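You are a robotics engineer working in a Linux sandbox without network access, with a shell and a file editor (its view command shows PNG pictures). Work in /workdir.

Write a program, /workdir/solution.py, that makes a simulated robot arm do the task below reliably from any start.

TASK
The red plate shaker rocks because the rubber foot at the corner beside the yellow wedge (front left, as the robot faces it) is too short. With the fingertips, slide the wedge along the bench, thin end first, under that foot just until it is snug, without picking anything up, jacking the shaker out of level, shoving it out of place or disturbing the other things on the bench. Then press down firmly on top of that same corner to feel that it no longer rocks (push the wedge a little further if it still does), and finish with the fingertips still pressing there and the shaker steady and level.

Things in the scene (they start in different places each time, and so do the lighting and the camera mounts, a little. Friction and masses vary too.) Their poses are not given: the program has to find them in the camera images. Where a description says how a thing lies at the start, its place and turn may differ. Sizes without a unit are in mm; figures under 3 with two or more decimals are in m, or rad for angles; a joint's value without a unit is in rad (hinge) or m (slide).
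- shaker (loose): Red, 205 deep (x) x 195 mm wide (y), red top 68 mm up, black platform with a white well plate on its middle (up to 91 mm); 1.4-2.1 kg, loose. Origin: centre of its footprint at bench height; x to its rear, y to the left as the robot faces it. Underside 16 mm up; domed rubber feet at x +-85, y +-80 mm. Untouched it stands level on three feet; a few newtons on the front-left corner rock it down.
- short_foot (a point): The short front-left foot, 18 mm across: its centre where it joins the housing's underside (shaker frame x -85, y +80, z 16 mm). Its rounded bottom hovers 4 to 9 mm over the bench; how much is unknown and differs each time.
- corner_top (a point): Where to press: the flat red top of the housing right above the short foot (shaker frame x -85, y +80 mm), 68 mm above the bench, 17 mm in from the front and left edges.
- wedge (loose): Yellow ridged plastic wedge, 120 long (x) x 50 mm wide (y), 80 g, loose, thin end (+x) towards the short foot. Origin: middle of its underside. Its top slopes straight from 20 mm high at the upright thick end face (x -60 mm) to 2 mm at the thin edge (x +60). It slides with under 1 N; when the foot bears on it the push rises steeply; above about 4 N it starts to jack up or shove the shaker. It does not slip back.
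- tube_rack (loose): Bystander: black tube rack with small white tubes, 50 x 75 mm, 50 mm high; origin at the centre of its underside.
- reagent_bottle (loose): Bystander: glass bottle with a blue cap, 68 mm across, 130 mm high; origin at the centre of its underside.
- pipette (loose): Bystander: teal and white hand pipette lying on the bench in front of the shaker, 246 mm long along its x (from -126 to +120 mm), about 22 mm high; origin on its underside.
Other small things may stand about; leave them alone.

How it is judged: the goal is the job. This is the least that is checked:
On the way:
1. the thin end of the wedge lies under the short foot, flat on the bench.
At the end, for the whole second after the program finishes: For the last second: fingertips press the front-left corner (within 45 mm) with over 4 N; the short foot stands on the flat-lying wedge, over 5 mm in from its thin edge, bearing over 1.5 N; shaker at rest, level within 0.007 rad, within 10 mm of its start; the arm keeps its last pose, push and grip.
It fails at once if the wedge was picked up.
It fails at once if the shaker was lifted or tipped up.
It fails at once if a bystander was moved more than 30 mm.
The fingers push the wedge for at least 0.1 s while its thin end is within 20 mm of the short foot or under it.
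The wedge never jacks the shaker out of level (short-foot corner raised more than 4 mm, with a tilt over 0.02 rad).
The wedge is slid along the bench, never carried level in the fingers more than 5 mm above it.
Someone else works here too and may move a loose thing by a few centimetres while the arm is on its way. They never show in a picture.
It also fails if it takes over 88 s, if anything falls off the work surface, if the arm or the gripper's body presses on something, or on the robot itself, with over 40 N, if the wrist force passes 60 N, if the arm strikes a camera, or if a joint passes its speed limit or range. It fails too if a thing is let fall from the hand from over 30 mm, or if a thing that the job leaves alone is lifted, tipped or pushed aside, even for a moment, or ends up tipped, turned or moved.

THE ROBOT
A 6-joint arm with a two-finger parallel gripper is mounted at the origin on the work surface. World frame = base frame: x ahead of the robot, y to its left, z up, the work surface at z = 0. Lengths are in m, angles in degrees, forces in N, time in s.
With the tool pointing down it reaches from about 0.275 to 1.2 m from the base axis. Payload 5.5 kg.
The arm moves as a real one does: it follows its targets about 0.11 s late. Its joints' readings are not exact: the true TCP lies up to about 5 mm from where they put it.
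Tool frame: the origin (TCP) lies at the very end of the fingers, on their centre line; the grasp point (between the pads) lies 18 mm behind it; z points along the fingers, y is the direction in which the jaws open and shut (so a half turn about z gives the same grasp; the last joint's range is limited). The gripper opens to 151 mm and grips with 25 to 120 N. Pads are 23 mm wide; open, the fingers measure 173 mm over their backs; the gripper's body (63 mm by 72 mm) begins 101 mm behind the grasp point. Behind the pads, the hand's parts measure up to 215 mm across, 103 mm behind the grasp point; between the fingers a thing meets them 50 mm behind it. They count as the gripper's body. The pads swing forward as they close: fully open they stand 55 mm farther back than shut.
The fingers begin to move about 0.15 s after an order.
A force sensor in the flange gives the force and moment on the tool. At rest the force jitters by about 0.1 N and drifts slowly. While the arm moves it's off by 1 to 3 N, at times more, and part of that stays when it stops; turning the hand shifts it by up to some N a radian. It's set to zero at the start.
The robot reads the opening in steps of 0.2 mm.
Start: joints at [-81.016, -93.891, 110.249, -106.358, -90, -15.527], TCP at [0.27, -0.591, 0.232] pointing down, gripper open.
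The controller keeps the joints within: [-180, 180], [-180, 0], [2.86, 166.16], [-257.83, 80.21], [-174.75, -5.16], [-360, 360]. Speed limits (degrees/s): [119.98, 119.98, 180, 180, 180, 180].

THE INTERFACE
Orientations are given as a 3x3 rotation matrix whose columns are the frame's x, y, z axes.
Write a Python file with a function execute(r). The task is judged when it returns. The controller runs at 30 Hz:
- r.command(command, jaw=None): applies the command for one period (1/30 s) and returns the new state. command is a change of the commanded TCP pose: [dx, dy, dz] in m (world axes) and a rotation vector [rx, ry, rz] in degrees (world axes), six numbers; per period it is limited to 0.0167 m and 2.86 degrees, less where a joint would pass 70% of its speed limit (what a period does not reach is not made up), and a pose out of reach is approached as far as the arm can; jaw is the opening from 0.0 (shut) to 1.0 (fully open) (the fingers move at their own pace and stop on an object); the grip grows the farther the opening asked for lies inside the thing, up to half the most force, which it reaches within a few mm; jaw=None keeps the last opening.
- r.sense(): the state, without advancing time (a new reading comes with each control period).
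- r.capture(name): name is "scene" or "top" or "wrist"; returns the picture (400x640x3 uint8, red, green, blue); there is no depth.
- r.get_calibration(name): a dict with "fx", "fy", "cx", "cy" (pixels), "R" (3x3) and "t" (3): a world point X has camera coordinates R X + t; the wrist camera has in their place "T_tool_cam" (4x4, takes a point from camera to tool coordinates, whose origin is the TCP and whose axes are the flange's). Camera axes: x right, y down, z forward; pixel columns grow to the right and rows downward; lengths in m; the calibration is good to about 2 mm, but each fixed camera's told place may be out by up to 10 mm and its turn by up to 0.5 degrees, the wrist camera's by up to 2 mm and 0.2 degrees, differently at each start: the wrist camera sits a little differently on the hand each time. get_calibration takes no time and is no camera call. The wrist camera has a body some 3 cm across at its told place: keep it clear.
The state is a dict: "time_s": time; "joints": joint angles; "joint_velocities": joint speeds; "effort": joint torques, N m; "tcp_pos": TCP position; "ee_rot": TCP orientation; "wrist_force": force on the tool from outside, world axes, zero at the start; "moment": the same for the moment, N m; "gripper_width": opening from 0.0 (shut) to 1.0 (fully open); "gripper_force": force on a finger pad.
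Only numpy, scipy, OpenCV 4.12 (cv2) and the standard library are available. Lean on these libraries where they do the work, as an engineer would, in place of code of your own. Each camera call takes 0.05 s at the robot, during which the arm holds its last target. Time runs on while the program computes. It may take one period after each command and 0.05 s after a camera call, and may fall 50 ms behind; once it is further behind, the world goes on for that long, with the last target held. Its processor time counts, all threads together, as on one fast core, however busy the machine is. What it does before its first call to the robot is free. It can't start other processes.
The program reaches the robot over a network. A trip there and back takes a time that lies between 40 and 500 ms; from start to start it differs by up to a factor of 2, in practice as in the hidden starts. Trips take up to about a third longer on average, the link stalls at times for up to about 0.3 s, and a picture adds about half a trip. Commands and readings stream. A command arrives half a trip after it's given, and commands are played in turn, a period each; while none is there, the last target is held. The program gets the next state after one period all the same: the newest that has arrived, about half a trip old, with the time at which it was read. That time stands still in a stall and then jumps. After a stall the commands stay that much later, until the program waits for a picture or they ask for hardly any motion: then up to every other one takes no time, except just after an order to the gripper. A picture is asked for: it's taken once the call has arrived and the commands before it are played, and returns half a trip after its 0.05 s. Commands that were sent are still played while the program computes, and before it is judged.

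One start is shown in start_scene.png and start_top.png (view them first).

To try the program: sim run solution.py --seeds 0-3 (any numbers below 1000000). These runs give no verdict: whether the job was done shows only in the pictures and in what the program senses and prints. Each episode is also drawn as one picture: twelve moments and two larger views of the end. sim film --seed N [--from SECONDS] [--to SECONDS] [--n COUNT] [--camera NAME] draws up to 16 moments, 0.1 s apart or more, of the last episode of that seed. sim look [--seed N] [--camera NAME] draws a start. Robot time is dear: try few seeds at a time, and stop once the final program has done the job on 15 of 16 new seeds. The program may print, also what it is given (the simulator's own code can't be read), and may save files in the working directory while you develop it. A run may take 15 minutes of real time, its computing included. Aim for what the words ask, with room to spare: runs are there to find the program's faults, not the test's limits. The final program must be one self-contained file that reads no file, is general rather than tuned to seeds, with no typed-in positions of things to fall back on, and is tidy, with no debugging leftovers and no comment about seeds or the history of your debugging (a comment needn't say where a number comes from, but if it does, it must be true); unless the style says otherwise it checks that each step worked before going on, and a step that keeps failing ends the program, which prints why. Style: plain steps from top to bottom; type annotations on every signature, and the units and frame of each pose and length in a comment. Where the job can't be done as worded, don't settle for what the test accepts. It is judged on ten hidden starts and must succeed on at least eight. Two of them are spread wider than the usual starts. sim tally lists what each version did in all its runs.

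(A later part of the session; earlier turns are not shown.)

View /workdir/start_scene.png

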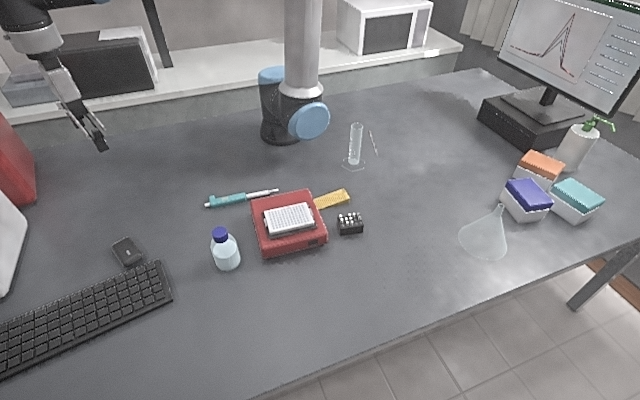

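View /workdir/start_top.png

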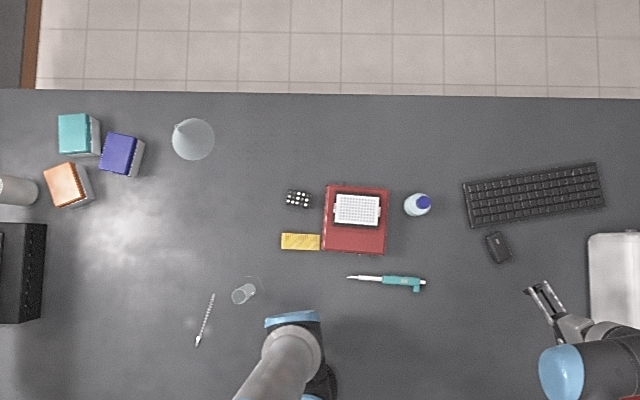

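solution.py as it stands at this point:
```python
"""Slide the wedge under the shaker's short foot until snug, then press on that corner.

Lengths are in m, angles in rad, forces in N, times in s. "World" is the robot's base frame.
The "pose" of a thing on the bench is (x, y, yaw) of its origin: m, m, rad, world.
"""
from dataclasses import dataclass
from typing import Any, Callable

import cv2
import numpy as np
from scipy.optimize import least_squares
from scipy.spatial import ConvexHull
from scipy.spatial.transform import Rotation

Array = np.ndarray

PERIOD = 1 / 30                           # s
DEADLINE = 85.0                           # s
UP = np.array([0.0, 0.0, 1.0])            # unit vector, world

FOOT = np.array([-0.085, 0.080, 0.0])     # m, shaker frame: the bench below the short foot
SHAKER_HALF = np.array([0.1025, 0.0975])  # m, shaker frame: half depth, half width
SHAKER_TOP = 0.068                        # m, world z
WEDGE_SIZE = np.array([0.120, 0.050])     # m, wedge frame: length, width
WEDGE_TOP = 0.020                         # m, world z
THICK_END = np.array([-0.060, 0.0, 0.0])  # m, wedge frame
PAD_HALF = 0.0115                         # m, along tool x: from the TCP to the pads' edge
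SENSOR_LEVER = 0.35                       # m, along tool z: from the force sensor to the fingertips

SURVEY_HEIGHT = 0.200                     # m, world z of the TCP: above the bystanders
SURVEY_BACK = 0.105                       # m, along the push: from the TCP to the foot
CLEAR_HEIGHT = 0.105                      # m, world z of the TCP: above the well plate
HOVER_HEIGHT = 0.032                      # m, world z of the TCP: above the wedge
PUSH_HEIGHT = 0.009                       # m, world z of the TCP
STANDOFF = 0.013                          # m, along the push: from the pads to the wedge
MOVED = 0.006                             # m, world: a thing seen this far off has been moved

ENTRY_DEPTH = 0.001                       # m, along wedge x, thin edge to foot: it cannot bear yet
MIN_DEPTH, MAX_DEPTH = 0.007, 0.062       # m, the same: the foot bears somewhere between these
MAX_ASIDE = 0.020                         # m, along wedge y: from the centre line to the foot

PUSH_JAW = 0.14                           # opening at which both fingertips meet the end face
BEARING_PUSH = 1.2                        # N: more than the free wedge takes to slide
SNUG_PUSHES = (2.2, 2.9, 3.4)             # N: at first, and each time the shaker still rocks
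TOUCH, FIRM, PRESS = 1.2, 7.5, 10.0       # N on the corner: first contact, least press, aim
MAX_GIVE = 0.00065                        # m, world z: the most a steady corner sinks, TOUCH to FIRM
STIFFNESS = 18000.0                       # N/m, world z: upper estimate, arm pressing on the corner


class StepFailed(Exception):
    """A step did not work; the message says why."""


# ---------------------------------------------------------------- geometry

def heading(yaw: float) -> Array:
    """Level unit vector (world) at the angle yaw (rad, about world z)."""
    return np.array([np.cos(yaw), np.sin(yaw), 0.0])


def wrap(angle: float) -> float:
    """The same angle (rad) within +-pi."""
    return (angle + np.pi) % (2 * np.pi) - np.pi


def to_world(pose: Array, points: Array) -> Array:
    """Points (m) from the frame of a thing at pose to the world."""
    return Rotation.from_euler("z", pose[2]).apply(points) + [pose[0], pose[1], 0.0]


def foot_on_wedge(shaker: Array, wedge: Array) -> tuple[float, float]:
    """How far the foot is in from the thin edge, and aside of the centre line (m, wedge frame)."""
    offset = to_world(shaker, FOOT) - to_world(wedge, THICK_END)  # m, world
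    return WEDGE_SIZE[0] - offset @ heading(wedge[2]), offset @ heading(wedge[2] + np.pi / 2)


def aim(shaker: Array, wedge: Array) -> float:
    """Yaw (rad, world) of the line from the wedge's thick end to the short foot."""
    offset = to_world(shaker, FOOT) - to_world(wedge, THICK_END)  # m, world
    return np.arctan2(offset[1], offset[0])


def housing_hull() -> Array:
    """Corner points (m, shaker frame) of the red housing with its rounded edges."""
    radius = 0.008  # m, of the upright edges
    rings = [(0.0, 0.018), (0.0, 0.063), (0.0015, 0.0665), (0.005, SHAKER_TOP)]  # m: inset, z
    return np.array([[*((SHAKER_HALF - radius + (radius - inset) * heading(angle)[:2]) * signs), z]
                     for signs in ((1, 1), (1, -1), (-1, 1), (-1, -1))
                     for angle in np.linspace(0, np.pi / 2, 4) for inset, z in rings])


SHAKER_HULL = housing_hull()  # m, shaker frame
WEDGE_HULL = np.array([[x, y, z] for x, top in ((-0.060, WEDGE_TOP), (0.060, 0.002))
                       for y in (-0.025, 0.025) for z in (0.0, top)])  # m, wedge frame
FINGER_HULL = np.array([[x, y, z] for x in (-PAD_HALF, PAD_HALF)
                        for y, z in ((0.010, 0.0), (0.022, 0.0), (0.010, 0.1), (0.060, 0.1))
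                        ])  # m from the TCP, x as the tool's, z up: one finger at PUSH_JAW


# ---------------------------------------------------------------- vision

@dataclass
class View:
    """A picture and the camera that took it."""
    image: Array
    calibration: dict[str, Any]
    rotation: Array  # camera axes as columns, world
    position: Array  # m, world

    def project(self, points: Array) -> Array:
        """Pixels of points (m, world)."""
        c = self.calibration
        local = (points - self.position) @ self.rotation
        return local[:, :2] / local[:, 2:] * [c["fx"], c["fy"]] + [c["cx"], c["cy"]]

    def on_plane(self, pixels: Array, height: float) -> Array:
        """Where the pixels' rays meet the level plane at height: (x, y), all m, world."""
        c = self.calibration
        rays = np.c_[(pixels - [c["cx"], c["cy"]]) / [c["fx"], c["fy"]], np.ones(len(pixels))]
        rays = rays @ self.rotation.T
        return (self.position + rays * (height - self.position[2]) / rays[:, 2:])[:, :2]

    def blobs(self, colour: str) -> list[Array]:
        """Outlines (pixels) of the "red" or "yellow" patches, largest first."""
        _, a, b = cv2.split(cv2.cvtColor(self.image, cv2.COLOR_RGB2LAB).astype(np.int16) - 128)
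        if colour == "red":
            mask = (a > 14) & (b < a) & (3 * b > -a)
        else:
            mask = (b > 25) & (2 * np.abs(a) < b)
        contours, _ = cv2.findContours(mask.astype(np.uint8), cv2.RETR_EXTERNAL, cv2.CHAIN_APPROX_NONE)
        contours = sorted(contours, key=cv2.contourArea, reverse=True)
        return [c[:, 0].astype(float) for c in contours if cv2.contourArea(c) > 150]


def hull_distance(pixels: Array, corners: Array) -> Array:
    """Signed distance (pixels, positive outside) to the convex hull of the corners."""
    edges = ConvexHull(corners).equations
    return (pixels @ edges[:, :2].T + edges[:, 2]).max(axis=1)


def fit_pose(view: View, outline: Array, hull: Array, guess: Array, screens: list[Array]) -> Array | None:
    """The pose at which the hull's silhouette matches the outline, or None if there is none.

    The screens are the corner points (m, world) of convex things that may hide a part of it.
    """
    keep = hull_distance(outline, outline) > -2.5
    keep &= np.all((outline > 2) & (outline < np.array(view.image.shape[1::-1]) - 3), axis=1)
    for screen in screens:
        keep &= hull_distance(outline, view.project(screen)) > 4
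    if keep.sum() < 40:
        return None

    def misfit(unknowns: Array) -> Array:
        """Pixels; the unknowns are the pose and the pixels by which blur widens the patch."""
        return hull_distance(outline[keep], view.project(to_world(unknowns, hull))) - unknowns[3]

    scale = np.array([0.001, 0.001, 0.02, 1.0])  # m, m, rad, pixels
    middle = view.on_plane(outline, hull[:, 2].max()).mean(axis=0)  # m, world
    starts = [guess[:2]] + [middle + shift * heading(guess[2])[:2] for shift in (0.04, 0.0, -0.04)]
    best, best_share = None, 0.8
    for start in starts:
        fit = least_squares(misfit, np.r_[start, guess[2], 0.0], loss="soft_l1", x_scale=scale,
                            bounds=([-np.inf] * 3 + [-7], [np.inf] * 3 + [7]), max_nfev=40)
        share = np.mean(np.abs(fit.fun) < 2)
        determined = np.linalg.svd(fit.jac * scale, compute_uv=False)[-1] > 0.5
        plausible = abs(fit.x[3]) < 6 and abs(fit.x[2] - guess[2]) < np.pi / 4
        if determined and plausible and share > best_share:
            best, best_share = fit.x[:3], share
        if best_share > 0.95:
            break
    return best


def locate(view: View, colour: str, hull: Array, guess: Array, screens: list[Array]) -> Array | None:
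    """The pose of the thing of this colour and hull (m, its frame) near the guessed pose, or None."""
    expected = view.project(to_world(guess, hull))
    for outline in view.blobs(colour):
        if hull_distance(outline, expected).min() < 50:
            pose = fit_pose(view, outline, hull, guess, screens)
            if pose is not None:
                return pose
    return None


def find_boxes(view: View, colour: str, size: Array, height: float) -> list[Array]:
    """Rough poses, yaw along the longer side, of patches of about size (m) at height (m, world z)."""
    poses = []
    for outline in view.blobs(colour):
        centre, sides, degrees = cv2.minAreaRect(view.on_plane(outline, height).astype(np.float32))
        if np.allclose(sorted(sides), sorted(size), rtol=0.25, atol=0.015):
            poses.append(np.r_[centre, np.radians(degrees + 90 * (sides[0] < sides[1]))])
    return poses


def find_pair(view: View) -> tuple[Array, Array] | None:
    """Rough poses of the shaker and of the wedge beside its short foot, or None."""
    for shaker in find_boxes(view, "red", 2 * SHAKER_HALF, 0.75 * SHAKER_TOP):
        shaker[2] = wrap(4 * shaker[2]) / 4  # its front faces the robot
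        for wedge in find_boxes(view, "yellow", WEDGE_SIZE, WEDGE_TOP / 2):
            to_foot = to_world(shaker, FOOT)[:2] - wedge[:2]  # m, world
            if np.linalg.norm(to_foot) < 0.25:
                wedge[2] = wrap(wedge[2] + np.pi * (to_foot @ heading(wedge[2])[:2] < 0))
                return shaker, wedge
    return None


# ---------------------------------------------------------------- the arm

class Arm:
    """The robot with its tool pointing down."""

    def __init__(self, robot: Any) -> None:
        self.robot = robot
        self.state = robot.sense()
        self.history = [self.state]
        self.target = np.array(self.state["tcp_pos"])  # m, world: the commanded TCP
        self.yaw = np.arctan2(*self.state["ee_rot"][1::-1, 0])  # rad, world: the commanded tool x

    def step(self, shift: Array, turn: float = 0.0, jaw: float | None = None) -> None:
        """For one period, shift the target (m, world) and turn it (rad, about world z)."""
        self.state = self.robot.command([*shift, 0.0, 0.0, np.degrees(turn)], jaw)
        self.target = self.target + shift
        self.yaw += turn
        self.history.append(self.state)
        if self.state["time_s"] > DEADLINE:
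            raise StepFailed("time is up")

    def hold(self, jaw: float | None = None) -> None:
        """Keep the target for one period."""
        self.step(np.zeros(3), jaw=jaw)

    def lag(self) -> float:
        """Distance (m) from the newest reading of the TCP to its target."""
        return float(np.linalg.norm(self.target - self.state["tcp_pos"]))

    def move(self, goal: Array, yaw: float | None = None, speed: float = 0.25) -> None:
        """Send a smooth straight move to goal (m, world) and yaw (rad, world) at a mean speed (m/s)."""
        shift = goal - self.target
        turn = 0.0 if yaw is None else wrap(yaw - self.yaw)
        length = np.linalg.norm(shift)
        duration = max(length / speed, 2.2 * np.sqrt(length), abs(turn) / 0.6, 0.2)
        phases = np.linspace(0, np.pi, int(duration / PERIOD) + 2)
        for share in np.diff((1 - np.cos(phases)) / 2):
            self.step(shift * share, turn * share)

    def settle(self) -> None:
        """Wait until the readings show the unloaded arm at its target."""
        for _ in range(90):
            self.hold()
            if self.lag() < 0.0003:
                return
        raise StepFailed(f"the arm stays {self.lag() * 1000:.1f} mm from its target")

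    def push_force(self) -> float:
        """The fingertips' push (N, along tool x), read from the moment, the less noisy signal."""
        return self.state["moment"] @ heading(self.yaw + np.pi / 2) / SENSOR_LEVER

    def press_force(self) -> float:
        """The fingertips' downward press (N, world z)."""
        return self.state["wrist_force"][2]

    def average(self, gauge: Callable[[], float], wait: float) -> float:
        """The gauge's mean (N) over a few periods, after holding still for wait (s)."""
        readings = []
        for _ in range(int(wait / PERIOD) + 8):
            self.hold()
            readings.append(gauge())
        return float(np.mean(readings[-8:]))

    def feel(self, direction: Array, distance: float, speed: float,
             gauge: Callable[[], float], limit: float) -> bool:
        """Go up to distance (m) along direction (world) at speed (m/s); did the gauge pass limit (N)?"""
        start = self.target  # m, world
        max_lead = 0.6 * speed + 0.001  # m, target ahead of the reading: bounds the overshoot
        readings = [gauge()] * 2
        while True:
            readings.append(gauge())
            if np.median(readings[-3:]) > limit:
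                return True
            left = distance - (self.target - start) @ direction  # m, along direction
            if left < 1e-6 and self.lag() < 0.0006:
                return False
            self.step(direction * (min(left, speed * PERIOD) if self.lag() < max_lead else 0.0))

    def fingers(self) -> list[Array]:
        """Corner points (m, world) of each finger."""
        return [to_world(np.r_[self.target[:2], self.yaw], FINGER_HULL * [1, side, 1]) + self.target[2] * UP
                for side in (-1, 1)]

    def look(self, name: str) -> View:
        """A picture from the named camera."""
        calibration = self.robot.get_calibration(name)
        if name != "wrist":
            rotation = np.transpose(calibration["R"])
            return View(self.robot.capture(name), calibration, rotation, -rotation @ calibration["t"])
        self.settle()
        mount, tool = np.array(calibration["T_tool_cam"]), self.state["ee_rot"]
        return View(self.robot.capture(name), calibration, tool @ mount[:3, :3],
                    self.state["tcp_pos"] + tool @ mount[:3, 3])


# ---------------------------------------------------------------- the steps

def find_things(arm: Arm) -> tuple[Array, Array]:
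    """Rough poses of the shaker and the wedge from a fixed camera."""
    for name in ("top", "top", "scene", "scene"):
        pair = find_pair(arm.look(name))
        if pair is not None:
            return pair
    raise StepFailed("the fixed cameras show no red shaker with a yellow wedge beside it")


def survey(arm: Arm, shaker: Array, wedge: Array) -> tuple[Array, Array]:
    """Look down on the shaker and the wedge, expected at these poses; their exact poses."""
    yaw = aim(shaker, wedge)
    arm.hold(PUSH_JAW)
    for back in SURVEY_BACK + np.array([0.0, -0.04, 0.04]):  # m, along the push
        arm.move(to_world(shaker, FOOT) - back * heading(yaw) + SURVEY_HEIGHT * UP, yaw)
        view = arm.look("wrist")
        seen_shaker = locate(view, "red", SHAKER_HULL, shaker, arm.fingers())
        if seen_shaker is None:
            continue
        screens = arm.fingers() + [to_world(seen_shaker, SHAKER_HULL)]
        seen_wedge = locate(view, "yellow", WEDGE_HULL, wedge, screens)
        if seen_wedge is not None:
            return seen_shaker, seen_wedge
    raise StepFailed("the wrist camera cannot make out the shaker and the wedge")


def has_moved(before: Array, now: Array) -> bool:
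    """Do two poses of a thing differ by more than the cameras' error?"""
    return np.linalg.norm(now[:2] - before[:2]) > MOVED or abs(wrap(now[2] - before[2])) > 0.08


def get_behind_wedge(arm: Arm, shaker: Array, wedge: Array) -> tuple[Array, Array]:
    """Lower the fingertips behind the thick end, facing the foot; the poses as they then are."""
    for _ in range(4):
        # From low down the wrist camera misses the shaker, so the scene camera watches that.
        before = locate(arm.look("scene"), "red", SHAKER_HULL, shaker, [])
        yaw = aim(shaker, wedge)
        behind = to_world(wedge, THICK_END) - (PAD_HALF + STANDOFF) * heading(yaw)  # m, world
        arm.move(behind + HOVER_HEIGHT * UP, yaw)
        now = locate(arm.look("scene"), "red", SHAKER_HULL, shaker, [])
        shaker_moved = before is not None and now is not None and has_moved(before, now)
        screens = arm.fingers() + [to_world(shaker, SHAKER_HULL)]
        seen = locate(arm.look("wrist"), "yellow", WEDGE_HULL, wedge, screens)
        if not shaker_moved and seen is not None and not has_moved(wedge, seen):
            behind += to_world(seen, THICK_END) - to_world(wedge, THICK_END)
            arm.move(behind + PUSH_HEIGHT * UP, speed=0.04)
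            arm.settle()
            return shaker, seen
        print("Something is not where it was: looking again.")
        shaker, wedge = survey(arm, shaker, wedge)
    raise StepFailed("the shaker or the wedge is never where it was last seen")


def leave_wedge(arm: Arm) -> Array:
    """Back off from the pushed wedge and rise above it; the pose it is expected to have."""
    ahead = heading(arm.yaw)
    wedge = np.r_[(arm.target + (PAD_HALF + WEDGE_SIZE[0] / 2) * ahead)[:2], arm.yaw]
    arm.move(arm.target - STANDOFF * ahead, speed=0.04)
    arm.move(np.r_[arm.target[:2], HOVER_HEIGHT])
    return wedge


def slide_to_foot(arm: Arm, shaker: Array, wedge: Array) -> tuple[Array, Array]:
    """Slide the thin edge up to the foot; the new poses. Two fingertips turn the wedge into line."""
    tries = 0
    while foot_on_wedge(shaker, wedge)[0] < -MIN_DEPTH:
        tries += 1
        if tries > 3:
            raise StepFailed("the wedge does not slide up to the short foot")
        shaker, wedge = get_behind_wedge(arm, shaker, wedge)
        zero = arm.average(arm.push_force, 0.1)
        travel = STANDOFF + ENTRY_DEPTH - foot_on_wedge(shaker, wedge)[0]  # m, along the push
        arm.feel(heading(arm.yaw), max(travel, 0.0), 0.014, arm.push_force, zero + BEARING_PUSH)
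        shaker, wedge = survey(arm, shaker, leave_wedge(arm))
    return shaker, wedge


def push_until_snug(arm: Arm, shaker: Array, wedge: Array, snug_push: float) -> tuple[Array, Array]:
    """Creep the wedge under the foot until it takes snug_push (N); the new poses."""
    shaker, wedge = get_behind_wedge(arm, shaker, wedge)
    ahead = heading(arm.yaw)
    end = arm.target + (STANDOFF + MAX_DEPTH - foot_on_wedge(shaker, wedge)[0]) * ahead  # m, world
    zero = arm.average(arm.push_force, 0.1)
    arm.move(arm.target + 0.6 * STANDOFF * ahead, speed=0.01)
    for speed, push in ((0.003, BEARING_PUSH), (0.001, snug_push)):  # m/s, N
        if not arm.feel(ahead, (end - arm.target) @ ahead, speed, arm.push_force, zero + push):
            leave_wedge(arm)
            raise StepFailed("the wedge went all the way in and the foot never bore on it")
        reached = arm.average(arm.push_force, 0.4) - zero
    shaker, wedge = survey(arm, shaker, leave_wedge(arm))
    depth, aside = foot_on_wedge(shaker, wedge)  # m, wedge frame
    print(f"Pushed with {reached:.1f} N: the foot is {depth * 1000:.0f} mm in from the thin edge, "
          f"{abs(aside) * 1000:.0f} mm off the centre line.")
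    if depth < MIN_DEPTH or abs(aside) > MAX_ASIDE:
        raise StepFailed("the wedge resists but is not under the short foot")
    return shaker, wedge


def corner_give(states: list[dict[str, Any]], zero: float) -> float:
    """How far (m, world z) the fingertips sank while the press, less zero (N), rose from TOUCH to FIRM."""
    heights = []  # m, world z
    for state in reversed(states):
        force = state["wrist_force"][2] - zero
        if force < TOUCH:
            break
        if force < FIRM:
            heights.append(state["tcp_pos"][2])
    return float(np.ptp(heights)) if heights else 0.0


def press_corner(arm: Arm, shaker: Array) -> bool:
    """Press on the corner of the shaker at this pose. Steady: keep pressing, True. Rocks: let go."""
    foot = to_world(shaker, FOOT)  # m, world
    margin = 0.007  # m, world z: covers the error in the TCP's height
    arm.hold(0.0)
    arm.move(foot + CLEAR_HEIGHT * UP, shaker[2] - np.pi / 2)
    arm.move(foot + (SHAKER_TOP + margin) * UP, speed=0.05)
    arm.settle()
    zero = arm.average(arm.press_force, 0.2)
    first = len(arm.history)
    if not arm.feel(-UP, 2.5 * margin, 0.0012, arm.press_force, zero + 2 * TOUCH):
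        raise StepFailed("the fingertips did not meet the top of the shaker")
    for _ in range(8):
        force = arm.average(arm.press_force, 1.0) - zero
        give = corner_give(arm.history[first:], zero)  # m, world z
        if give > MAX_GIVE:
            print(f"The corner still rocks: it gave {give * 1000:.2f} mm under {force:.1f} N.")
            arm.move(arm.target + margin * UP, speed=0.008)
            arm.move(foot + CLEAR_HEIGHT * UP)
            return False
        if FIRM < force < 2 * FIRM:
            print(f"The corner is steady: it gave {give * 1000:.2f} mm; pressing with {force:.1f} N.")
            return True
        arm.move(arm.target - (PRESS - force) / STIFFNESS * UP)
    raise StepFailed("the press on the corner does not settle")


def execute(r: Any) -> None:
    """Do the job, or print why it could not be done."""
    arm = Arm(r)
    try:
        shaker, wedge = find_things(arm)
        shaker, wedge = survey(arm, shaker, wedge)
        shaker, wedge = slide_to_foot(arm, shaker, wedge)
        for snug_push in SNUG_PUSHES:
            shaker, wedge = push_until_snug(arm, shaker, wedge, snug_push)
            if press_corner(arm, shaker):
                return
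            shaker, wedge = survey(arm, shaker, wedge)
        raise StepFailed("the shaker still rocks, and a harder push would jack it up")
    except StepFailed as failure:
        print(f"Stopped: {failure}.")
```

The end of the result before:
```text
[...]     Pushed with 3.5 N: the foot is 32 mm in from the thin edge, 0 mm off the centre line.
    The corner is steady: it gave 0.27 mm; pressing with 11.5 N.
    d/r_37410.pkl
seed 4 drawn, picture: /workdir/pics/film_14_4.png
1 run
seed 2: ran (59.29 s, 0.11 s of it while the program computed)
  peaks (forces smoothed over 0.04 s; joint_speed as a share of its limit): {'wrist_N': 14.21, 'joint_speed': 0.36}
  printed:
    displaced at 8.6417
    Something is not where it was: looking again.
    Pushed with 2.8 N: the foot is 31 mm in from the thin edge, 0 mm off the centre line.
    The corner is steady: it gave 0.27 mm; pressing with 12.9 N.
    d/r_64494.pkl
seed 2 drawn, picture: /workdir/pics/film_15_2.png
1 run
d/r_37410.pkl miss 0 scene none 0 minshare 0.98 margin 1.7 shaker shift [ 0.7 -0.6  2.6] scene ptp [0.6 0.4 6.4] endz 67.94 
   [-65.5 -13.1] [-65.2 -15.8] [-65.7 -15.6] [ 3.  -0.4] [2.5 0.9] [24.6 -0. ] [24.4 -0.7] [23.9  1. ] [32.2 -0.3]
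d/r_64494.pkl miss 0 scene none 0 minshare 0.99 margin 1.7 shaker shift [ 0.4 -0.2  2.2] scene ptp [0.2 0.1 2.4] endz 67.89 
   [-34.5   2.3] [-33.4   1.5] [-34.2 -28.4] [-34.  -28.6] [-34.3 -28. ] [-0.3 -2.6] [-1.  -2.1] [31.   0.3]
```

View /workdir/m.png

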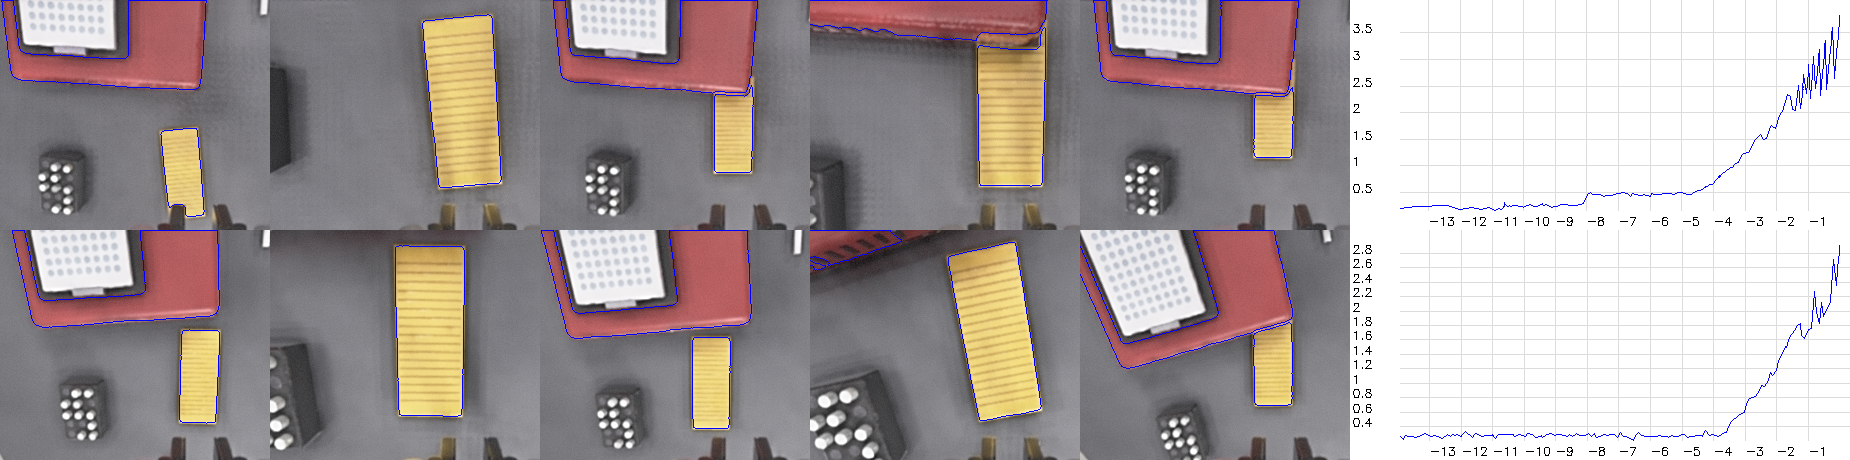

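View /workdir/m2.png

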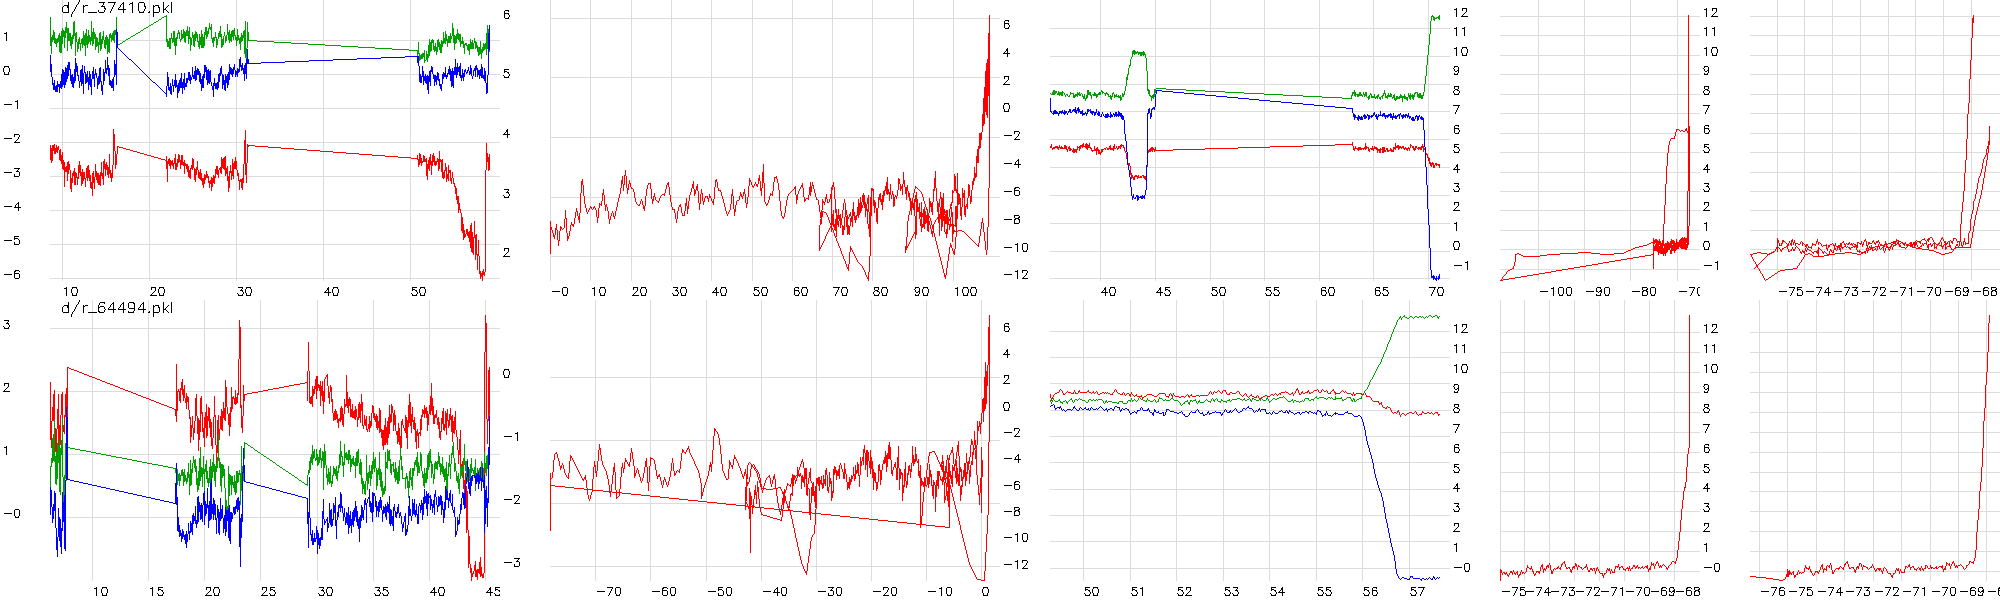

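```bash
cd /workdir; python3 - <<'E'
s=open('solution.py').read()
s=s.replace('MAX_GIVE = 0.00065','MAX_GIVE = 0.0005 ').replace('(2.2, 2.9, 3.4)','(2.2, 2.7, 3.1)')
a=s.index('        reached = ');b=s.index('    if depth < MIN_DEPTH or')
s=s[:a]+'''        reached = arm.average(arm.push_force, 0.4) - zero
    before = shaker
    shaker, wedge = survey(arm, shaker, leave_wedge(arm))
    depth, aside = foot_on_wedge(shaker, wedge)  # m, wedge frame
    shift = np.linalg.norm(shaker[:2] - before[:2])  # m, world
    print(f"Pushed with {reached:.1f} N: the foot is {depth * 1000:.0f} mm in from the thin edge, "
          f"{abs(aside) * 1000:.0f} mm off the centre line; the shaker moved {shift * 1000:.1f} mm.")
    if has_moved(before, shaker):
        raise StepFailed("the shaker moved while the wedge was pushed")
'''+s[b:]
s=s.replace('''        shift = goal - self.target
''','''        shift = goal - self.target  # m, world
''').replace('''np.linalg.norm(shift)
''','''np.linalg.norm(shift)  # m
''').replace('''@ self.rotation
        return local''','''@ self.rotation  # m, camera frame
        return local''').replace('''        mount, tool = np.array(calibration["T_tool_cam"]), self.state["ee_rot"]
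''','''        mount = np.array(calibration["T_tool_cam"])  # m, the camera in the tool frame
        tool = self.state["ee_rot"]  # tool axes as columns, world
''')
open('solution.py','w').write(s)
E
cat solution.py; sim run solution.py --seeds 100-103
```

```text
"""Slide the wedge under the shaker's short foot until snug, then press on that corner.

Lengths are in m, angles in rad, forces in N, times in s. "World" is the robot's base frame.
The "pose" of a thing on the bench is (x, y, yaw) of its origin: m, m, rad, world.
"""
from dataclasses import dataclass
from typing import Any, Callable

import cv2
import numpy as np
from scipy.optimize import least_squares
from scipy.spatial import ConvexHull
from scipy.spatial.transform import Rotation

Array = np.ndarray

PERIOD = 1 / 30                           # s
DEADLINE = 85.0                           # s
UP = np.array([0.0, 0.0, 1.0])            # unit vector, world

FOOT = np.array([-0.085, 0.080, 0.0])     # m, shaker frame: the bench below the short foot
SHAKER_HALF = np.array([0.1025, 0.0975])  # m, shaker frame: half depth, half width
SHAKER_TOP = 0.068                        # m, world z
WEDGE_SIZE = np.array([0.120, 0.050])     # m, wedge frame: length, width
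WEDGE_TOP = 0.020                         # m, world z
THICK_END = np.array([-0.060, 0.0, 0.0])  # m, wedge frame
PAD_HALF = 0.0115                         # m, along tool x: from the TCP to the pads' edge
SENSOR_LEVER = 0.35                       # m, along tool z: from the force sensor to the fingertips

SURVEY_HEIGHT = 0.200                     # m, world z of the TCP: above the bystanders
SURVEY_BACK = 0.105                       # m, along the push: from the TCP to the foot
CLEAR_HEIGHT = 0.105                      # m, world z of the TCP: above the well plate
HOVER_HEIGHT = 0.032                      # m, world z of the TCP: above the wedge
PUSH_HEIGHT = 0.009                       # m, world z of the TCP
STANDOFF = 0.013                          # m, along the push: from the pads to the wedge
MOVED = 0.006                             # m, world: a thing seen this far off has been moved

ENTRY_DEPTH = 0.001                       # m, along wedge x, thin edge to foot: it cannot bear yet
MIN_DEPTH, MAX_DEPTH = 0.007, 0.062       # m, the same: the foot bears somewhere between these
MAX_ASIDE = 0.020                         # m, along wedge y: from the centre line to the foot

PUSH_JAW = 0.14                           # opening at which both fingertips meet the end face
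BEARING_PUSH = 1.2                        # N: more than the free wedge takes to slide
SNUG_PUSHES = (2.2, 2.7, 3.1)             # N: at first, and each time the shaker still rocks
TOUCH, FIRM, PRESS = 1.2, 7.5, 10.0       # N on the corner: first contact, least press, aim
MAX_GIVE = 0.0005                         # m, world z: the most a steady corner sinks, TOUCH to FIRM
STIFFNESS = 18000.0                       # N/m, world z: upper estimate, arm pressing on the corner


class StepFailed(Exception):
    """A step did not work; the message says why."""


# ---------------------------------------------------------------- geometry

def heading(yaw: float) -> Array:
    """Level unit vector (world) at the angle yaw (rad, about world z)."""
    return np.array([np.cos(yaw), np.sin(yaw), 0.0])


def wrap(angle: float) -> float:
    """The same angle (rad) within +-pi."""
    return (angle + np.pi) % (2 * np.pi) - np.pi


def to_world(pose: Array, points: Array) -> Array:
    """Points (m) from the frame of a thing at pose to the world."""
    return Rotation.from_euler("z", pose[2]).apply(points) + [pose[0], pose[1], 0.0]


def foot_on_wedge(shaker: Array, wedge: Array) -> tuple[float, float]:
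    """How far the foot is in from the thin edge, and aside of the centre line (m, wedge frame)."""
    offset = to_world(shaker, FOOT) - to_world(wedge, THICK_END)  # m, world
    return WEDGE_SIZE[0] - offset @ heading(wedge[2]), offset @ heading(wedge[2] + np.pi / 2)


def aim(shaker: Array, wedge: Array) -> float:
    """Yaw (rad, world) of the line from the wedge's thick end to the short foot."""
    offset = to_world(shaker, FOOT) - to_world(wedge, THICK_END)  # m, world
    return np.arctan2(offset[1], offset[0])


def housing_hull() -> Array:
    """Corner points (m, shaker frame) of the red housing with its rounded edges."""
    radius = 0.008  # m, of the upright edges
    rings = [(0.0, 0.018), (0.0, 0.063), (0.0015, 0.0665), (0.005, SHAKER_TOP)]  # m: inset, z
    return np.array([[*((SHAKER_HALF - radius + (radius - inset) * heading(angle)[:2]) * signs), z]
                     for signs in ((1, 1), (1, -1), (-1, 1), (-1, -1))
                     for angle in np.linspace(0, np.pi / 2, 4) for inset, z in rings])


SHAKER_HULL = housing_hull()  # m, shaker frame
WEDGE_HULL = np.array([[x, y, z] for x, top in ((-0.060, WEDGE_TOP), (0.060, 0.002))
                       for y in (-0.025, 0.025) for z in (0.0, top)])  # m, wedge frame
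FINGER_HULL = np.array([[x, y, z] for x in (-PAD_HALF, PAD_HALF)
                        for y, z in ((0.010, 0.0), (0.022, 0.0), (0.010, 0.1), (0.060, 0.1))
                        ])  # m from the TCP, x as the tool's, z up: one finger at PUSH_JAW


# ---------------------------------------------------------------- vision

@dataclass
class View:
    """A picture and the camera that took it."""
    image: Array
    calibration: dict[str, Any]
    rotation: Array  # camera axes as columns, world
    position: Array  # m, world

    def project(self, points: Array) -> Array:
        """Pixels of points (m, world)."""
        c = self.calibration
        local = (points - self.position) @ self.rotation  # m, camera frame
        return local[:, :2] / local[:, 2:] * [c["fx"], c["fy"]] + [c["cx"], c["cy"]]

    def on_plane(self, pixels: Array, height: float) -> Array:
        """Where the pixels' rays meet the level plane at height: (x, y), all m, world."""
        c = self.calibration
        rays = np.c_[(pixels - [c["cx"], c["cy"]]) / [c["fx"], c["fy"]], np.ones(len(pixels))]
        rays = rays @ self.rotation.T
        return (self.position + rays * (height - self.position[2]) / rays[:, 2:])[:, :2]

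    def blobs(self, colour: str) -> list[Array]:
        """Outlines (pixels) of the "red" or "yellow" patches, largest first."""
        _, a, b = cv2.split(cv2.cvtColor(self.image, cv2.COLOR_RGB2LAB).astype(np.int16) - 128)
        if colour == "red":
            mask = (a > 14) & (b < a) & (3 * b > -a)
        else:
            mask = (b > 25) & (2 * np.abs(a) < b)
        contours, _ = cv2.findContours(mask.astype(np.uint8), cv2.RETR_EXTERNAL, cv2.CHAIN_APPROX_NONE)
        contours = sorted(contours, key=cv2.contourArea, reverse=True)
        return [c[:, 0].astype(float) for c in contours if cv2.contourArea(c) > 150]


def hull_distance(pixels: Array, corners: Array) -> Array:
    """Signed distance (pixels, positive outside) to the convex hull of the corners."""
    edges = ConvexHull(corners).equations
    return (pixels @ edges[:, :2].T + edges[:, 2]).max(axis=1)


def fit_pose(view: View, outline: Array, hull: Array, guess: Array, screens: list[Array]) -> Array | None:
    """The pose at which the hull's silhouette matches the outline, or None if there is none.

    The screens are the corner points (m, world) of convex things that may hide a part of it.
    """
    keep = hull_distance(outline, outline) > -2.5
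    keep &= np.all((outline > 2) & (outline < np.array(view.image.shape[1::-1]) - 3), axis=1)
    for screen in screens:
        keep &= hull_distance(outline, view.project(screen)) > 4
    if keep.sum() < 40:
        return None

    def misfit(unknowns: Array) -> Array:
        """Pixels; the unknowns are the pose and the pixels by which blur widens the patch."""
        return hull_distance(outline[keep], view.project(to_world(unknowns, hull))) - unknowns[3]

    scale = np.array([0.001, 0.001, 0.02, 1.0])  # m, m, rad, pixels
    middle = view.on_plane(outline, hull[:, 2].max()).mean(axis=0)  # m, world
    starts = [guess[:2]] + [middle + shift * heading(guess[2])[:2] for shift in (0.04, 0.0, -0.04)]
    best, best_share = None, 0.8
    for start in starts:
        fit = least_squares(misfit, np.r_[start, guess[2], 0.0], loss="soft_l1", x_scale=scale,
                            bounds=([-np.inf] * 3 + [-7], [np.inf] * 3 + [7]), max_nfev=40)
        share = np.mean(np.abs(fit.fun) < 2)
        determined = np.linalg.svd(fit.jac * scale, compute_uv=False)[-1] > 0.5
        plausible = abs(fit.x[3]) < 6 and abs(fit.x[2] - guess[2]) < np.pi / 4
        if determined and plausible and share > best_share:
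            best, best_share = fit.x[:3], share
        if best_share > 0.95:
            break
    return best


def locate(view: View, colour: str, hull: Array, guess: Array, screens: list[Array]) -> Array | None:
    """The pose of the thing of this colour and hull (m, its frame) near the guessed pose, or None."""
    expected = view.project(to_world(guess, hull))
    for outline in view.blobs(colour):
        if hull_distance(outline, expected).min() < 50:
            pose = fit_pose(view, outline, hull, guess, screens)
            if pose is not None:
                return pose
    return None


def find_boxes(view: View, colour: str, size: Array, height: float) -> list[Array]:
    """Rough poses, yaw along the longer side, of patches of about size (m) at height (m, world z)."""
    poses = []
    for outline in view.blobs(colour):
        centre, sides, degrees = cv2.minAreaRect(view.on_plane(outline, height).astype(np.float32))
        if np.allclose(sorted(sides), sorted(size), rtol=0.25, atol=0.015):
            poses.append(np.r_[centre, np.radians(degrees + 90 * (sides[0] < sides[1]))])
    return poses


def find_pair(view: View) -> tuple[Array, Array] | None:
    """Rough poses of the shaker and of the wedge beside its short foot, or None."""
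    for shaker in find_boxes(view, "red", 2 * SHAKER_HALF, 0.75 * SHAKER_TOP):
        shaker[2] = wrap(4 * shaker[2]) / 4  # its front faces the robot
        for wedge in find_boxes(view, "yellow", WEDGE_SIZE, WEDGE_TOP / 2):
            to_foot = to_world(shaker, FOOT)[:2] - wedge[:2]  # m, world
            if np.linalg.norm(to_foot) < 0.25:
                wedge[2] = wrap(wedge[2] + np.pi * (to_foot @ heading(wedge[2])[:2] < 0))
                return shaker, wedge
    return None


# ---------------------------------------------------------------- the arm

class Arm:
    """The robot with its tool pointing down."""

    def __init__(self, robot: Any) -> None:
        self.robot = robot
        self.state = robot.sense()
        self.history = [self.state]
        self.target = np.array(self.state["tcp_pos"])  # m, world: the commanded TCP
        self.yaw = np.arctan2(*self.state["ee_rot"][1::-1, 0])  # rad, world: the commanded tool x

    def step(self, shift: Array, turn: float = 0.0, jaw: float | None = None) -> None:
        """For one period, shift the target (m, world) and turn it (rad, about world z)."""
        self.state = self.robot.command([*shift, 0.0, 0.0, np.degrees(turn)], jaw)
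        self.target = self.target + shift
        self.yaw += turn
        self.history.append(self.state)
        if self.state["time_s"] > DEADLINE:
            raise StepFailed("time is up")

    def hold(self, jaw: float | None = None) -> None:
        """Keep the target for one period."""
        self.step(np.zeros(3), jaw=jaw)

    def lag(self) -> float:
        """Distance (m) from the newest reading of the TCP to its target."""
        return float(np.linalg.norm(self.target - self.state["tcp_pos"]))

    def move(self, goal: Array, yaw: float | None = None, speed: float = 0.25) -> None:
        """Send a smooth straight move to goal (m, world) and yaw (rad, world) at a mean speed (m/s)."""
        shift = goal - self.target  # m, world
        turn = 0.0 if yaw is None else wrap(yaw - self.yaw)
        length = np.linalg.norm(shift)  # m
        duration = max(length / speed, 2.2 * np.sqrt(length), abs(turn) / 0.6, 0.2)
        phases = np.linspace(0, np.pi, int(duration / PERIOD) + 2)
        for share in np.diff((1 - np.cos(phases)) / 2):
            self.step(shift * share, turn * share)

    def settle(self) -> None:
        """Wait until the readings show the unloaded arm at its target."""
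        for _ in range(90):
            self.hold()
            if self.lag() < 0.0003:
                return
        raise StepFailed(f"the arm stays {self.lag() * 1000:.1f} mm from its target")

    def push_force(self) -> float:
        """The fingertips' push (N, along tool x), read from the moment, the less noisy signal."""
        return self.state["moment"] @ heading(self.yaw + np.pi / 2) / SENSOR_LEVER

    def press_force(self) -> float:
        """The fingertips' downward press (N, world z)."""
        return self.state["wrist_force"][2]

    def average(self, gauge: Callable[[], float], wait: float) -> float:
        """The gauge's mean (N) over a few periods, after holding still for wait (s)."""
        readings = []
        for _ in range(int(wait / PERIOD) + 8):
            self.hold()
            readings.append(gauge())
        return float(np.mean(readings[-8:]))

    def feel(self, direction: Array, distance: float, speed: float,
             gauge: Callable[[], float], limit: float) -> bool:
        """Go up to distance (m) along direction (world) at speed (m/s); did the gauge pass limit (N)?"""
        start = self.target  # m, world
        max_lead = 0.6 * speed + 0.001  # m, target ahead of the reading: bounds the overshoot
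        readings = [gauge()] * 2
        while True:
            readings.append(gauge())
            if np.median(readings[-3:]) > limit:
                return True
            left = distance - (self.target - start) @ direction  # m, along direction
            if left < 1e-6 and self.lag() < 0.0006:
                return False
            self.step(direction * (min(left, speed * PERIOD) if self.lag() < max_lead else 0.0))

    def fingers(self) -> list[Array]:
        """Corner points (m, world) of each finger."""
        return [to_world(np.r_[self.target[:2], self.yaw], FINGER_HULL * [1, side, 1]) + self.target[2] * UP
                for side in (-1, 1)]

    def look(self, name: str) -> View:
        """A picture from the named camera."""
        calibration = self.robot.get_calibration(name)
        if name != "wrist":
            rotation = np.transpose(calibration["R"])
            return View(self.robot.capture(name), calibration, rotation, -rotation @ calibration["t"])
        self.settle()
        mount = np.array(calibration["T_tool_cam"])  # m, the camera in the tool frame
        tool = self.state["ee_rot"]  # tool axes as columns, world
        return View(self.robot.capture(name), calibration, tool @ mount[:3, :3],
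                    self.state["tcp_pos"] + tool @ mount[:3, 3])


# ---------------------------------------------------------------- the steps

def find_things(arm: Arm) -> tuple[Array, Array]:
    """Rough poses of the shaker and the wedge from a fixed camera."""
    for name in ("top", "top", "scene", "scene"):
        pair = find_pair(arm.look(name))
        if pair is not None:
            return pair
    raise StepFailed("the fixed cameras show no red shaker with a yellow wedge beside it")


def survey(arm: Arm, shaker: Array, wedge: Array) -> tuple[Array, Array]:
    """Look down on the shaker and the wedge, expected at these poses; their exact poses."""
    yaw = aim(shaker, wedge)
    arm.hold(PUSH_JAW)
    for back in SURVEY_BACK + np.array([0.0, -0.04, 0.04]):  # m, along the push
        arm.move(to_world(shaker, FOOT) - back * heading(yaw) + SURVEY_HEIGHT * UP, yaw)
        view = arm.look("wrist")
        seen_shaker = locate(view, "red", SHAKER_HULL, shaker, arm.fingers())
        if seen_shaker is None:
            continue
        screens = arm.fingers() + [to_world(seen_shaker, SHAKER_HULL)]
        seen_wedge = locate(view, "yellow", WEDGE_HULL, wedge, screens)
        if seen_wedge is not None:
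            return seen_shaker, seen_wedge
    raise StepFailed("the wrist camera cannot make out the shaker and the wedge")


def has_moved(before: Array, now: Array) -> bool:
    """Do two poses of a thing differ by more than the cameras' error?"""
    return np.linalg.norm(now[:2] - before[:2]) > MOVED or abs(wrap(now[2] - before[2])) > 0.08


def get_behind_wedge(arm: Arm, shaker: Array, wedge: Array) -> tuple[Array, Array]:
    """Lower the fingertips behind the thick end, facing the foot; the poses as they then are."""
    for _ in range(4):
        # From low down the wrist camera misses the shaker, so the scene camera watches that.
        before = locate(arm.look("scene"), "red", SHAKER_HULL, shaker, [])
        yaw = aim(shaker, wedge)
        behind = to_world(wedge, THICK_END) - (PAD_HALF + STANDOFF) * heading(yaw)  # m, world
        arm.move(behind + HOVER_HEIGHT * UP, yaw)
        now = locate(arm.look("scene"), "red", SHAKER_HULL, shaker, [])
        shaker_moved = before is not None and now is not None and has_moved(before, now)
        screens = arm.fingers() + [to_world(shaker, SHAKER_HULL)]
        seen = locate(arm.look("wrist"), "yellow", WEDGE_HULL, wedge, screens)
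        if not shaker_moved and seen is not None and not has_moved(wedge, seen):
            behind += to_world(seen, THICK_END) - to_world(wedge, THICK_END)
            arm.move(behind + PUSH_HEIGHT * UP, speed=0.04)
            arm.settle()
            return shaker, seen
        print("Something is not where it was: looking again.")
        shaker, wedge = survey(arm, shaker, wedge)
    raise StepFailed("the shaker or the wedge is never where it was last seen")


def leave_wedge(arm: Arm) -> Array:
    """Back off from the pushed wedge and rise above it; the pose it is expected to have."""
    ahead = heading(arm.yaw)
    wedge = np.r_[(arm.target + (PAD_HALF + WEDGE_SIZE[0] / 2) * ahead)[:2], arm.yaw]
    arm.move(arm.target - STANDOFF * ahead, speed=0.04)
    arm.move(np.r_[arm.target[:2], HOVER_HEIGHT])
    return wedge


def slide_to_foot(arm: Arm, shaker: Array, wedge: Array) -> tuple[Array, Array]:
    """Slide the thin edge up to the foot; the new poses. Two fingertips turn the wedge into line."""
    tries = 0
    while foot_on_wedge(shaker, wedge)[0] < -MIN_DEPTH:
        tries += 1
        if tries > 3:
            raise StepFailed("the wedge does not slide up to the short foot")
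        shaker, wedge = get_behind_wedge(arm, shaker, wedge)
        zero = arm.average(arm.push_force, 0.1)
        travel = STANDOFF + ENTRY_DEPTH - foot_on_wedge(shaker, wedge)[0]  # m, along the push
        arm.feel(heading(arm.yaw), max(travel, 0.0), 0.014, arm.push_force, zero + BEARING_PUSH)
        shaker, wedge = survey(arm, shaker, leave_wedge(arm))
    return shaker, wedge


def push_until_snug(arm: Arm, shaker: Array, wedge: Array, snug_push: float) -> tuple[Array, Array]:
    """Creep the wedge under the foot until it takes snug_push (N); the new poses."""
    shaker, wedge = get_behind_wedge(arm, shaker, wedge)
    ahead = heading(arm.yaw)
    end = arm.target + (STANDOFF + MAX_DEPTH - foot_on_wedge(shaker, wedge)[0]) * ahead  # m, world
    zero = arm.average(arm.push_force, 0.1)
    arm.move(arm.target + 0.6 * STANDOFF * ahead, speed=0.01)
    for speed, push in ((0.003, BEARING_PUSH), (0.001, snug_push)):  # m/s, N
        if not arm.feel(ahead, (end - arm.target) @ ahead, speed, arm.push_force, zero + push):
            leave_wedge(arm)
            raise StepFailed("the wedge went all the way in and the foot never bore on it")
        reached = arm.average(arm.push_force, 0.4) - zero
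    before = shaker
    shaker, wedge = survey(arm, shaker, leave_wedge(arm))
    depth, aside = foot_on_wedge(shaker, wedge)  # m, wedge frame
    shift = np.linalg.norm(shaker[:2] - before[:2])  # m, world
    print(f"Pushed with {reached:.1f} N: the foot is {depth * 1000:.0f} mm in from the thin edge, "
          f"{abs(aside) * 1000:.0f} mm off the centre line; the shaker moved {shift * 1000:.1f} mm.")
    if has_moved(before, shaker):
        raise StepFailed("the shaker moved while the wedge was pushed")
    if depth < MIN_DEPTH or abs(aside) > MAX_ASIDE:
        raise StepFailed("the wedge resists but is not under the short foot")
    return shaker, wedge


def corner_give(states: list[dict[str, Any]], zero: float) -> float:
    """How far (m, world z) the fingertips sank while the press, less zero (N), rose from TOUCH to FIRM."""
    heights = []  # m, world z
    for state in reversed(states):
        force = state["wrist_force"][2] - zero
        if force < TOUCH:
            break
        if force < FIRM:
            heights.append(state["tcp_pos"][2])
    return float(np.ptp(heights)) if heights else 0.0


def press_corner(arm: Arm, shaker: Array) -> bool:
    """Press on the corner of the shaker at this pose. Steady: keep pressing, True. Rocks: let go."""
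    foot = to_world(shaker, FOOT)  # m, world
    margin = 0.007  # m, world z: covers the error in the TCP's height
    arm.hold(0.0)
    arm.move(foot + CLEAR_HEIGHT * UP, shaker[2] - np.pi / 2)
    arm.move(foot + (SHAKER_TOP + margin) * UP, speed=0.05)
    arm.settle()
    zero = arm.average(arm.press_force, 0.2)
    first = len(arm.history)
    if not arm.feel(-UP, 2.5 * margin, 0.0012, arm.press_force, zero + 2 * TOUCH):
        raise StepFailed("the fingertips did not meet the top of the shaker")
    for _ in range(8):
        force = arm.average(arm.press_force, 1.0) - zero
        give = corner_give(arm.history[first:], zero)  # m, world z
        if give > MAX_GIVE:
            print(f"The corner still rocks: it gave {give * 1000:.2f} mm under {force:.1f} N.")
            arm.move(arm.target + margin * UP, speed=0.008)
            arm.move(foot + CLEAR_HEIGHT * UP)
            return False
        if FIRM < force < 2 * FIRM:
            print(f"The corner is steady: it gave {give * 1000:.2f} mm; pressing with {force:.1f} N.")
            return True
        arm.move(arm.target - (PRESS - force) / STIFFNESS * UP)
    raise StepFailed("the press on the corner does not settle")


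def execute(r: Any) -> None:
    """Do the job, or print why it could not be done."""
    arm = Arm(r)
    try:
        shaker, wedge = find_things(arm)
        shaker, wedge = survey(arm, shaker, wedge)
        shaker, wedge = slide_to_foot(arm, shaker, wedge)
        for snug_push in SNUG_PUSHES:
            shaker, wedge = push_until_snug(arm, shaker, wedge, snug_push)
            if press_corner(arm, shaker):
                return
            shaker, wedge = survey(arm, shaker, wedge)
        raise StepFailed("the shaker still rocks, and a harder push would jack it up")
    except StepFailed as failure:
        print(f"Stopped: {failure}.")
seed 100: ran (55.21 s)
  peaks (forces smoothed over 0.04 s; joint_speed as a share of its limit): {'wrist_N': 11.97, 'joint_speed': 0.41}
  printed:
    Pushed with 2.5 N: the foot is 43 mm in from the thin edge, 1 mm off the centre line; the shaker moved 0.6 mm.
    The corner is steady: it gave 0.23 mm; pressing with 10.7 N.
seed 101: ran (47.13 s)
  peaks (forces smoothed over 0.04 s; joint_speed as a share of its limit): {'wrist_N': 12.34, 'joint_speed': 0.42}
  printed:
    Pushed with 1.9 N: the foot is 22 mm in from the thin edge, 0 mm off the centre line; the shaker moved 0.4 mm.
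    The corner is steady: it gave 0.24 mm; pressing with 11.1 N.
seed 102: ran (51.47 s)
  peaks (forces smoothed over 0.04 s; joint_speed as a share of its limit): {'wrist_N': 14.16, 'joint_speed': 0.38}
  printed:
    Pushed with 2.8 N: the foot is 35 mm in from the thin edge, 0 mm off the centre line; the shaker moved 0.2 mm.
    The corner is steady: it gave 0.24 mm; pressing with 12.4 N.
seed 103: ran (47.17 s)
  peaks (forces smoothed over 0.04 s; joint_speed as a share of its limit): {'wrist_N': 11.38, 'joint_speed': 0.36}
  printed:
    Pushed with 2.5 N: the foot is 39 mm in from the thin edge, 0 mm off the centre line; the shaker moved 0.1 mm.
    The corner is steady: it gave 0.20 mm; pressing with 9.8 N.
seed 100 drawn, picture: /workdir/pics/film_19_100.png
seed 101 drawn, picture: /workdir/pics/film_19_101.png
seed 102 drawn, picture: /workdir/pics/film_19_102.png
seed 103 drawn, picture: /workdir/pics/film_19_103.png
4 run
```

View /workdir/pics/film_19_100.png

```bash
cd /workdir; sim run solution.py --seeds 104-109 | grep -v drawn
```

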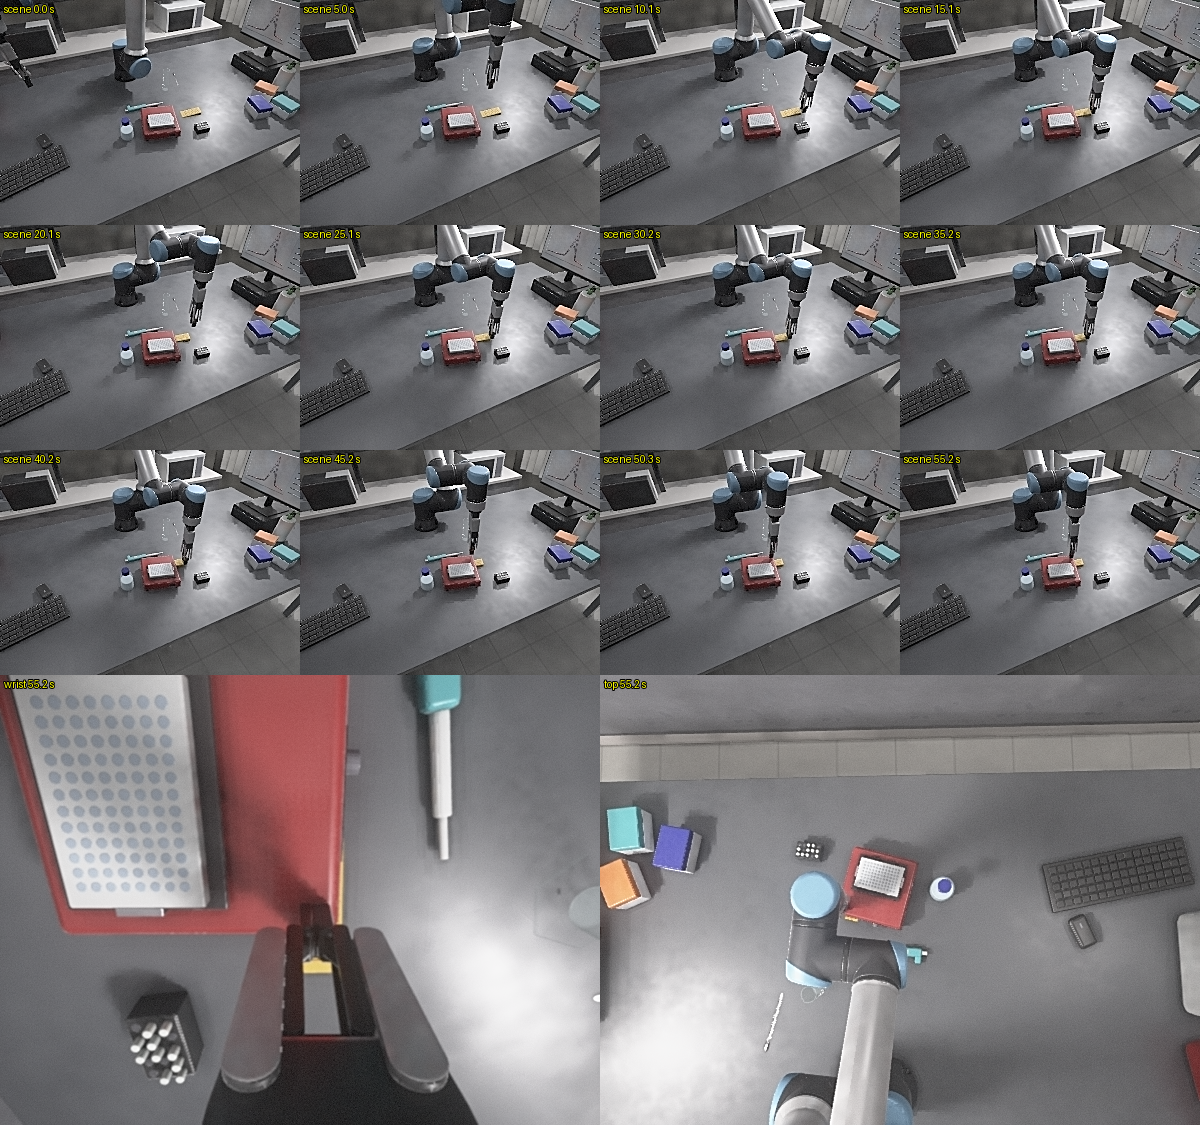

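```text
seed 104: ran (45.89 s)
  peaks (forces smoothed over 0.04 s; joint_speed as a share of its limit): {'wrist_N': 9.69, 'joint_speed': 0.46}
  printed:
    Pushed with 2.3 N: the foot is 23 mm in from the thin edge, 0 mm off the centre line; the shaker moved 0.1 mm.
    The corner is steady: it gave 0.25 mm; pressing with 8.9 N.
seed 105: ran (44.67 s)
  peaks (forces smoothed over 0.04 s; joint_speed as a share of its limit): {'wrist_N': 10.78, 'joint_speed': 0.41}
  printed:
    Pushed with 2.3 N: the foot is 23 mm in from the thin edge, 0 mm off the centre line; the shaker moved 0.1 mm.
    The corner is steady: it gave 0.24 mm; pressing with 9.3 N.
seed 106: ran (52.29 s)
  peaks (forces smoothed over 0.04 s; joint_speed as a share of its limit): {'wrist_N': 15.02, 'joint_speed': 0.34}
  printed:
    Pushed with 2.6 N: the foot is 42 mm in from the thin edge, 0 mm off the centre line; the shaker moved 0.2 mm.
    The corner is steady: it gave 0.22 mm; pressing with 13.2 N.
seed 107: ran (46.73 s, 0.1 s of it while the program computed)
  peaks (forces smoothed over 0.04 s; joint_speed as a share of its limit): {'wrist_N': 14.04, 'joint_speed': 0.42}
  printed:
    Pushed with 2.6 N: the foot is 27 mm in from the thin edge, 0 mm off the centre line; the shaker moved 0.1 mm.
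    The corner is steady: it gave 0.23 mm; pressing with 12.1 N.
seed 108: ran (42.88 s)
  peaks (forces smoothed over 0.04 s; joint_speed as a share of its limit): {'wrist_N': 8.96, 'joint_speed': 0.4}
  printed:
    Pushed with 2.0 N: the foot is 20 mm in from the thin edge, 0 mm off the centre line; the shaker moved 0.2 mm.
    The corner is steady: it gave 0.26 mm; pressing with 8.2 N.
seed 109: ran (46.25 s)
  peaks (forces smoothed over 0.04 s; joint_speed as a share of its limit): {'wrist_N': 10.08, 'joint_speed': 0.4}
  printed:
    Pushed with 2.3 N: the foot is 32 mm in from the thin edge, 1 mm off the centre line; the shaker moved 0.3 mm.
    The corner is steady: it gave 0.26 mm; pressing with 9.0 N.
6 run
```

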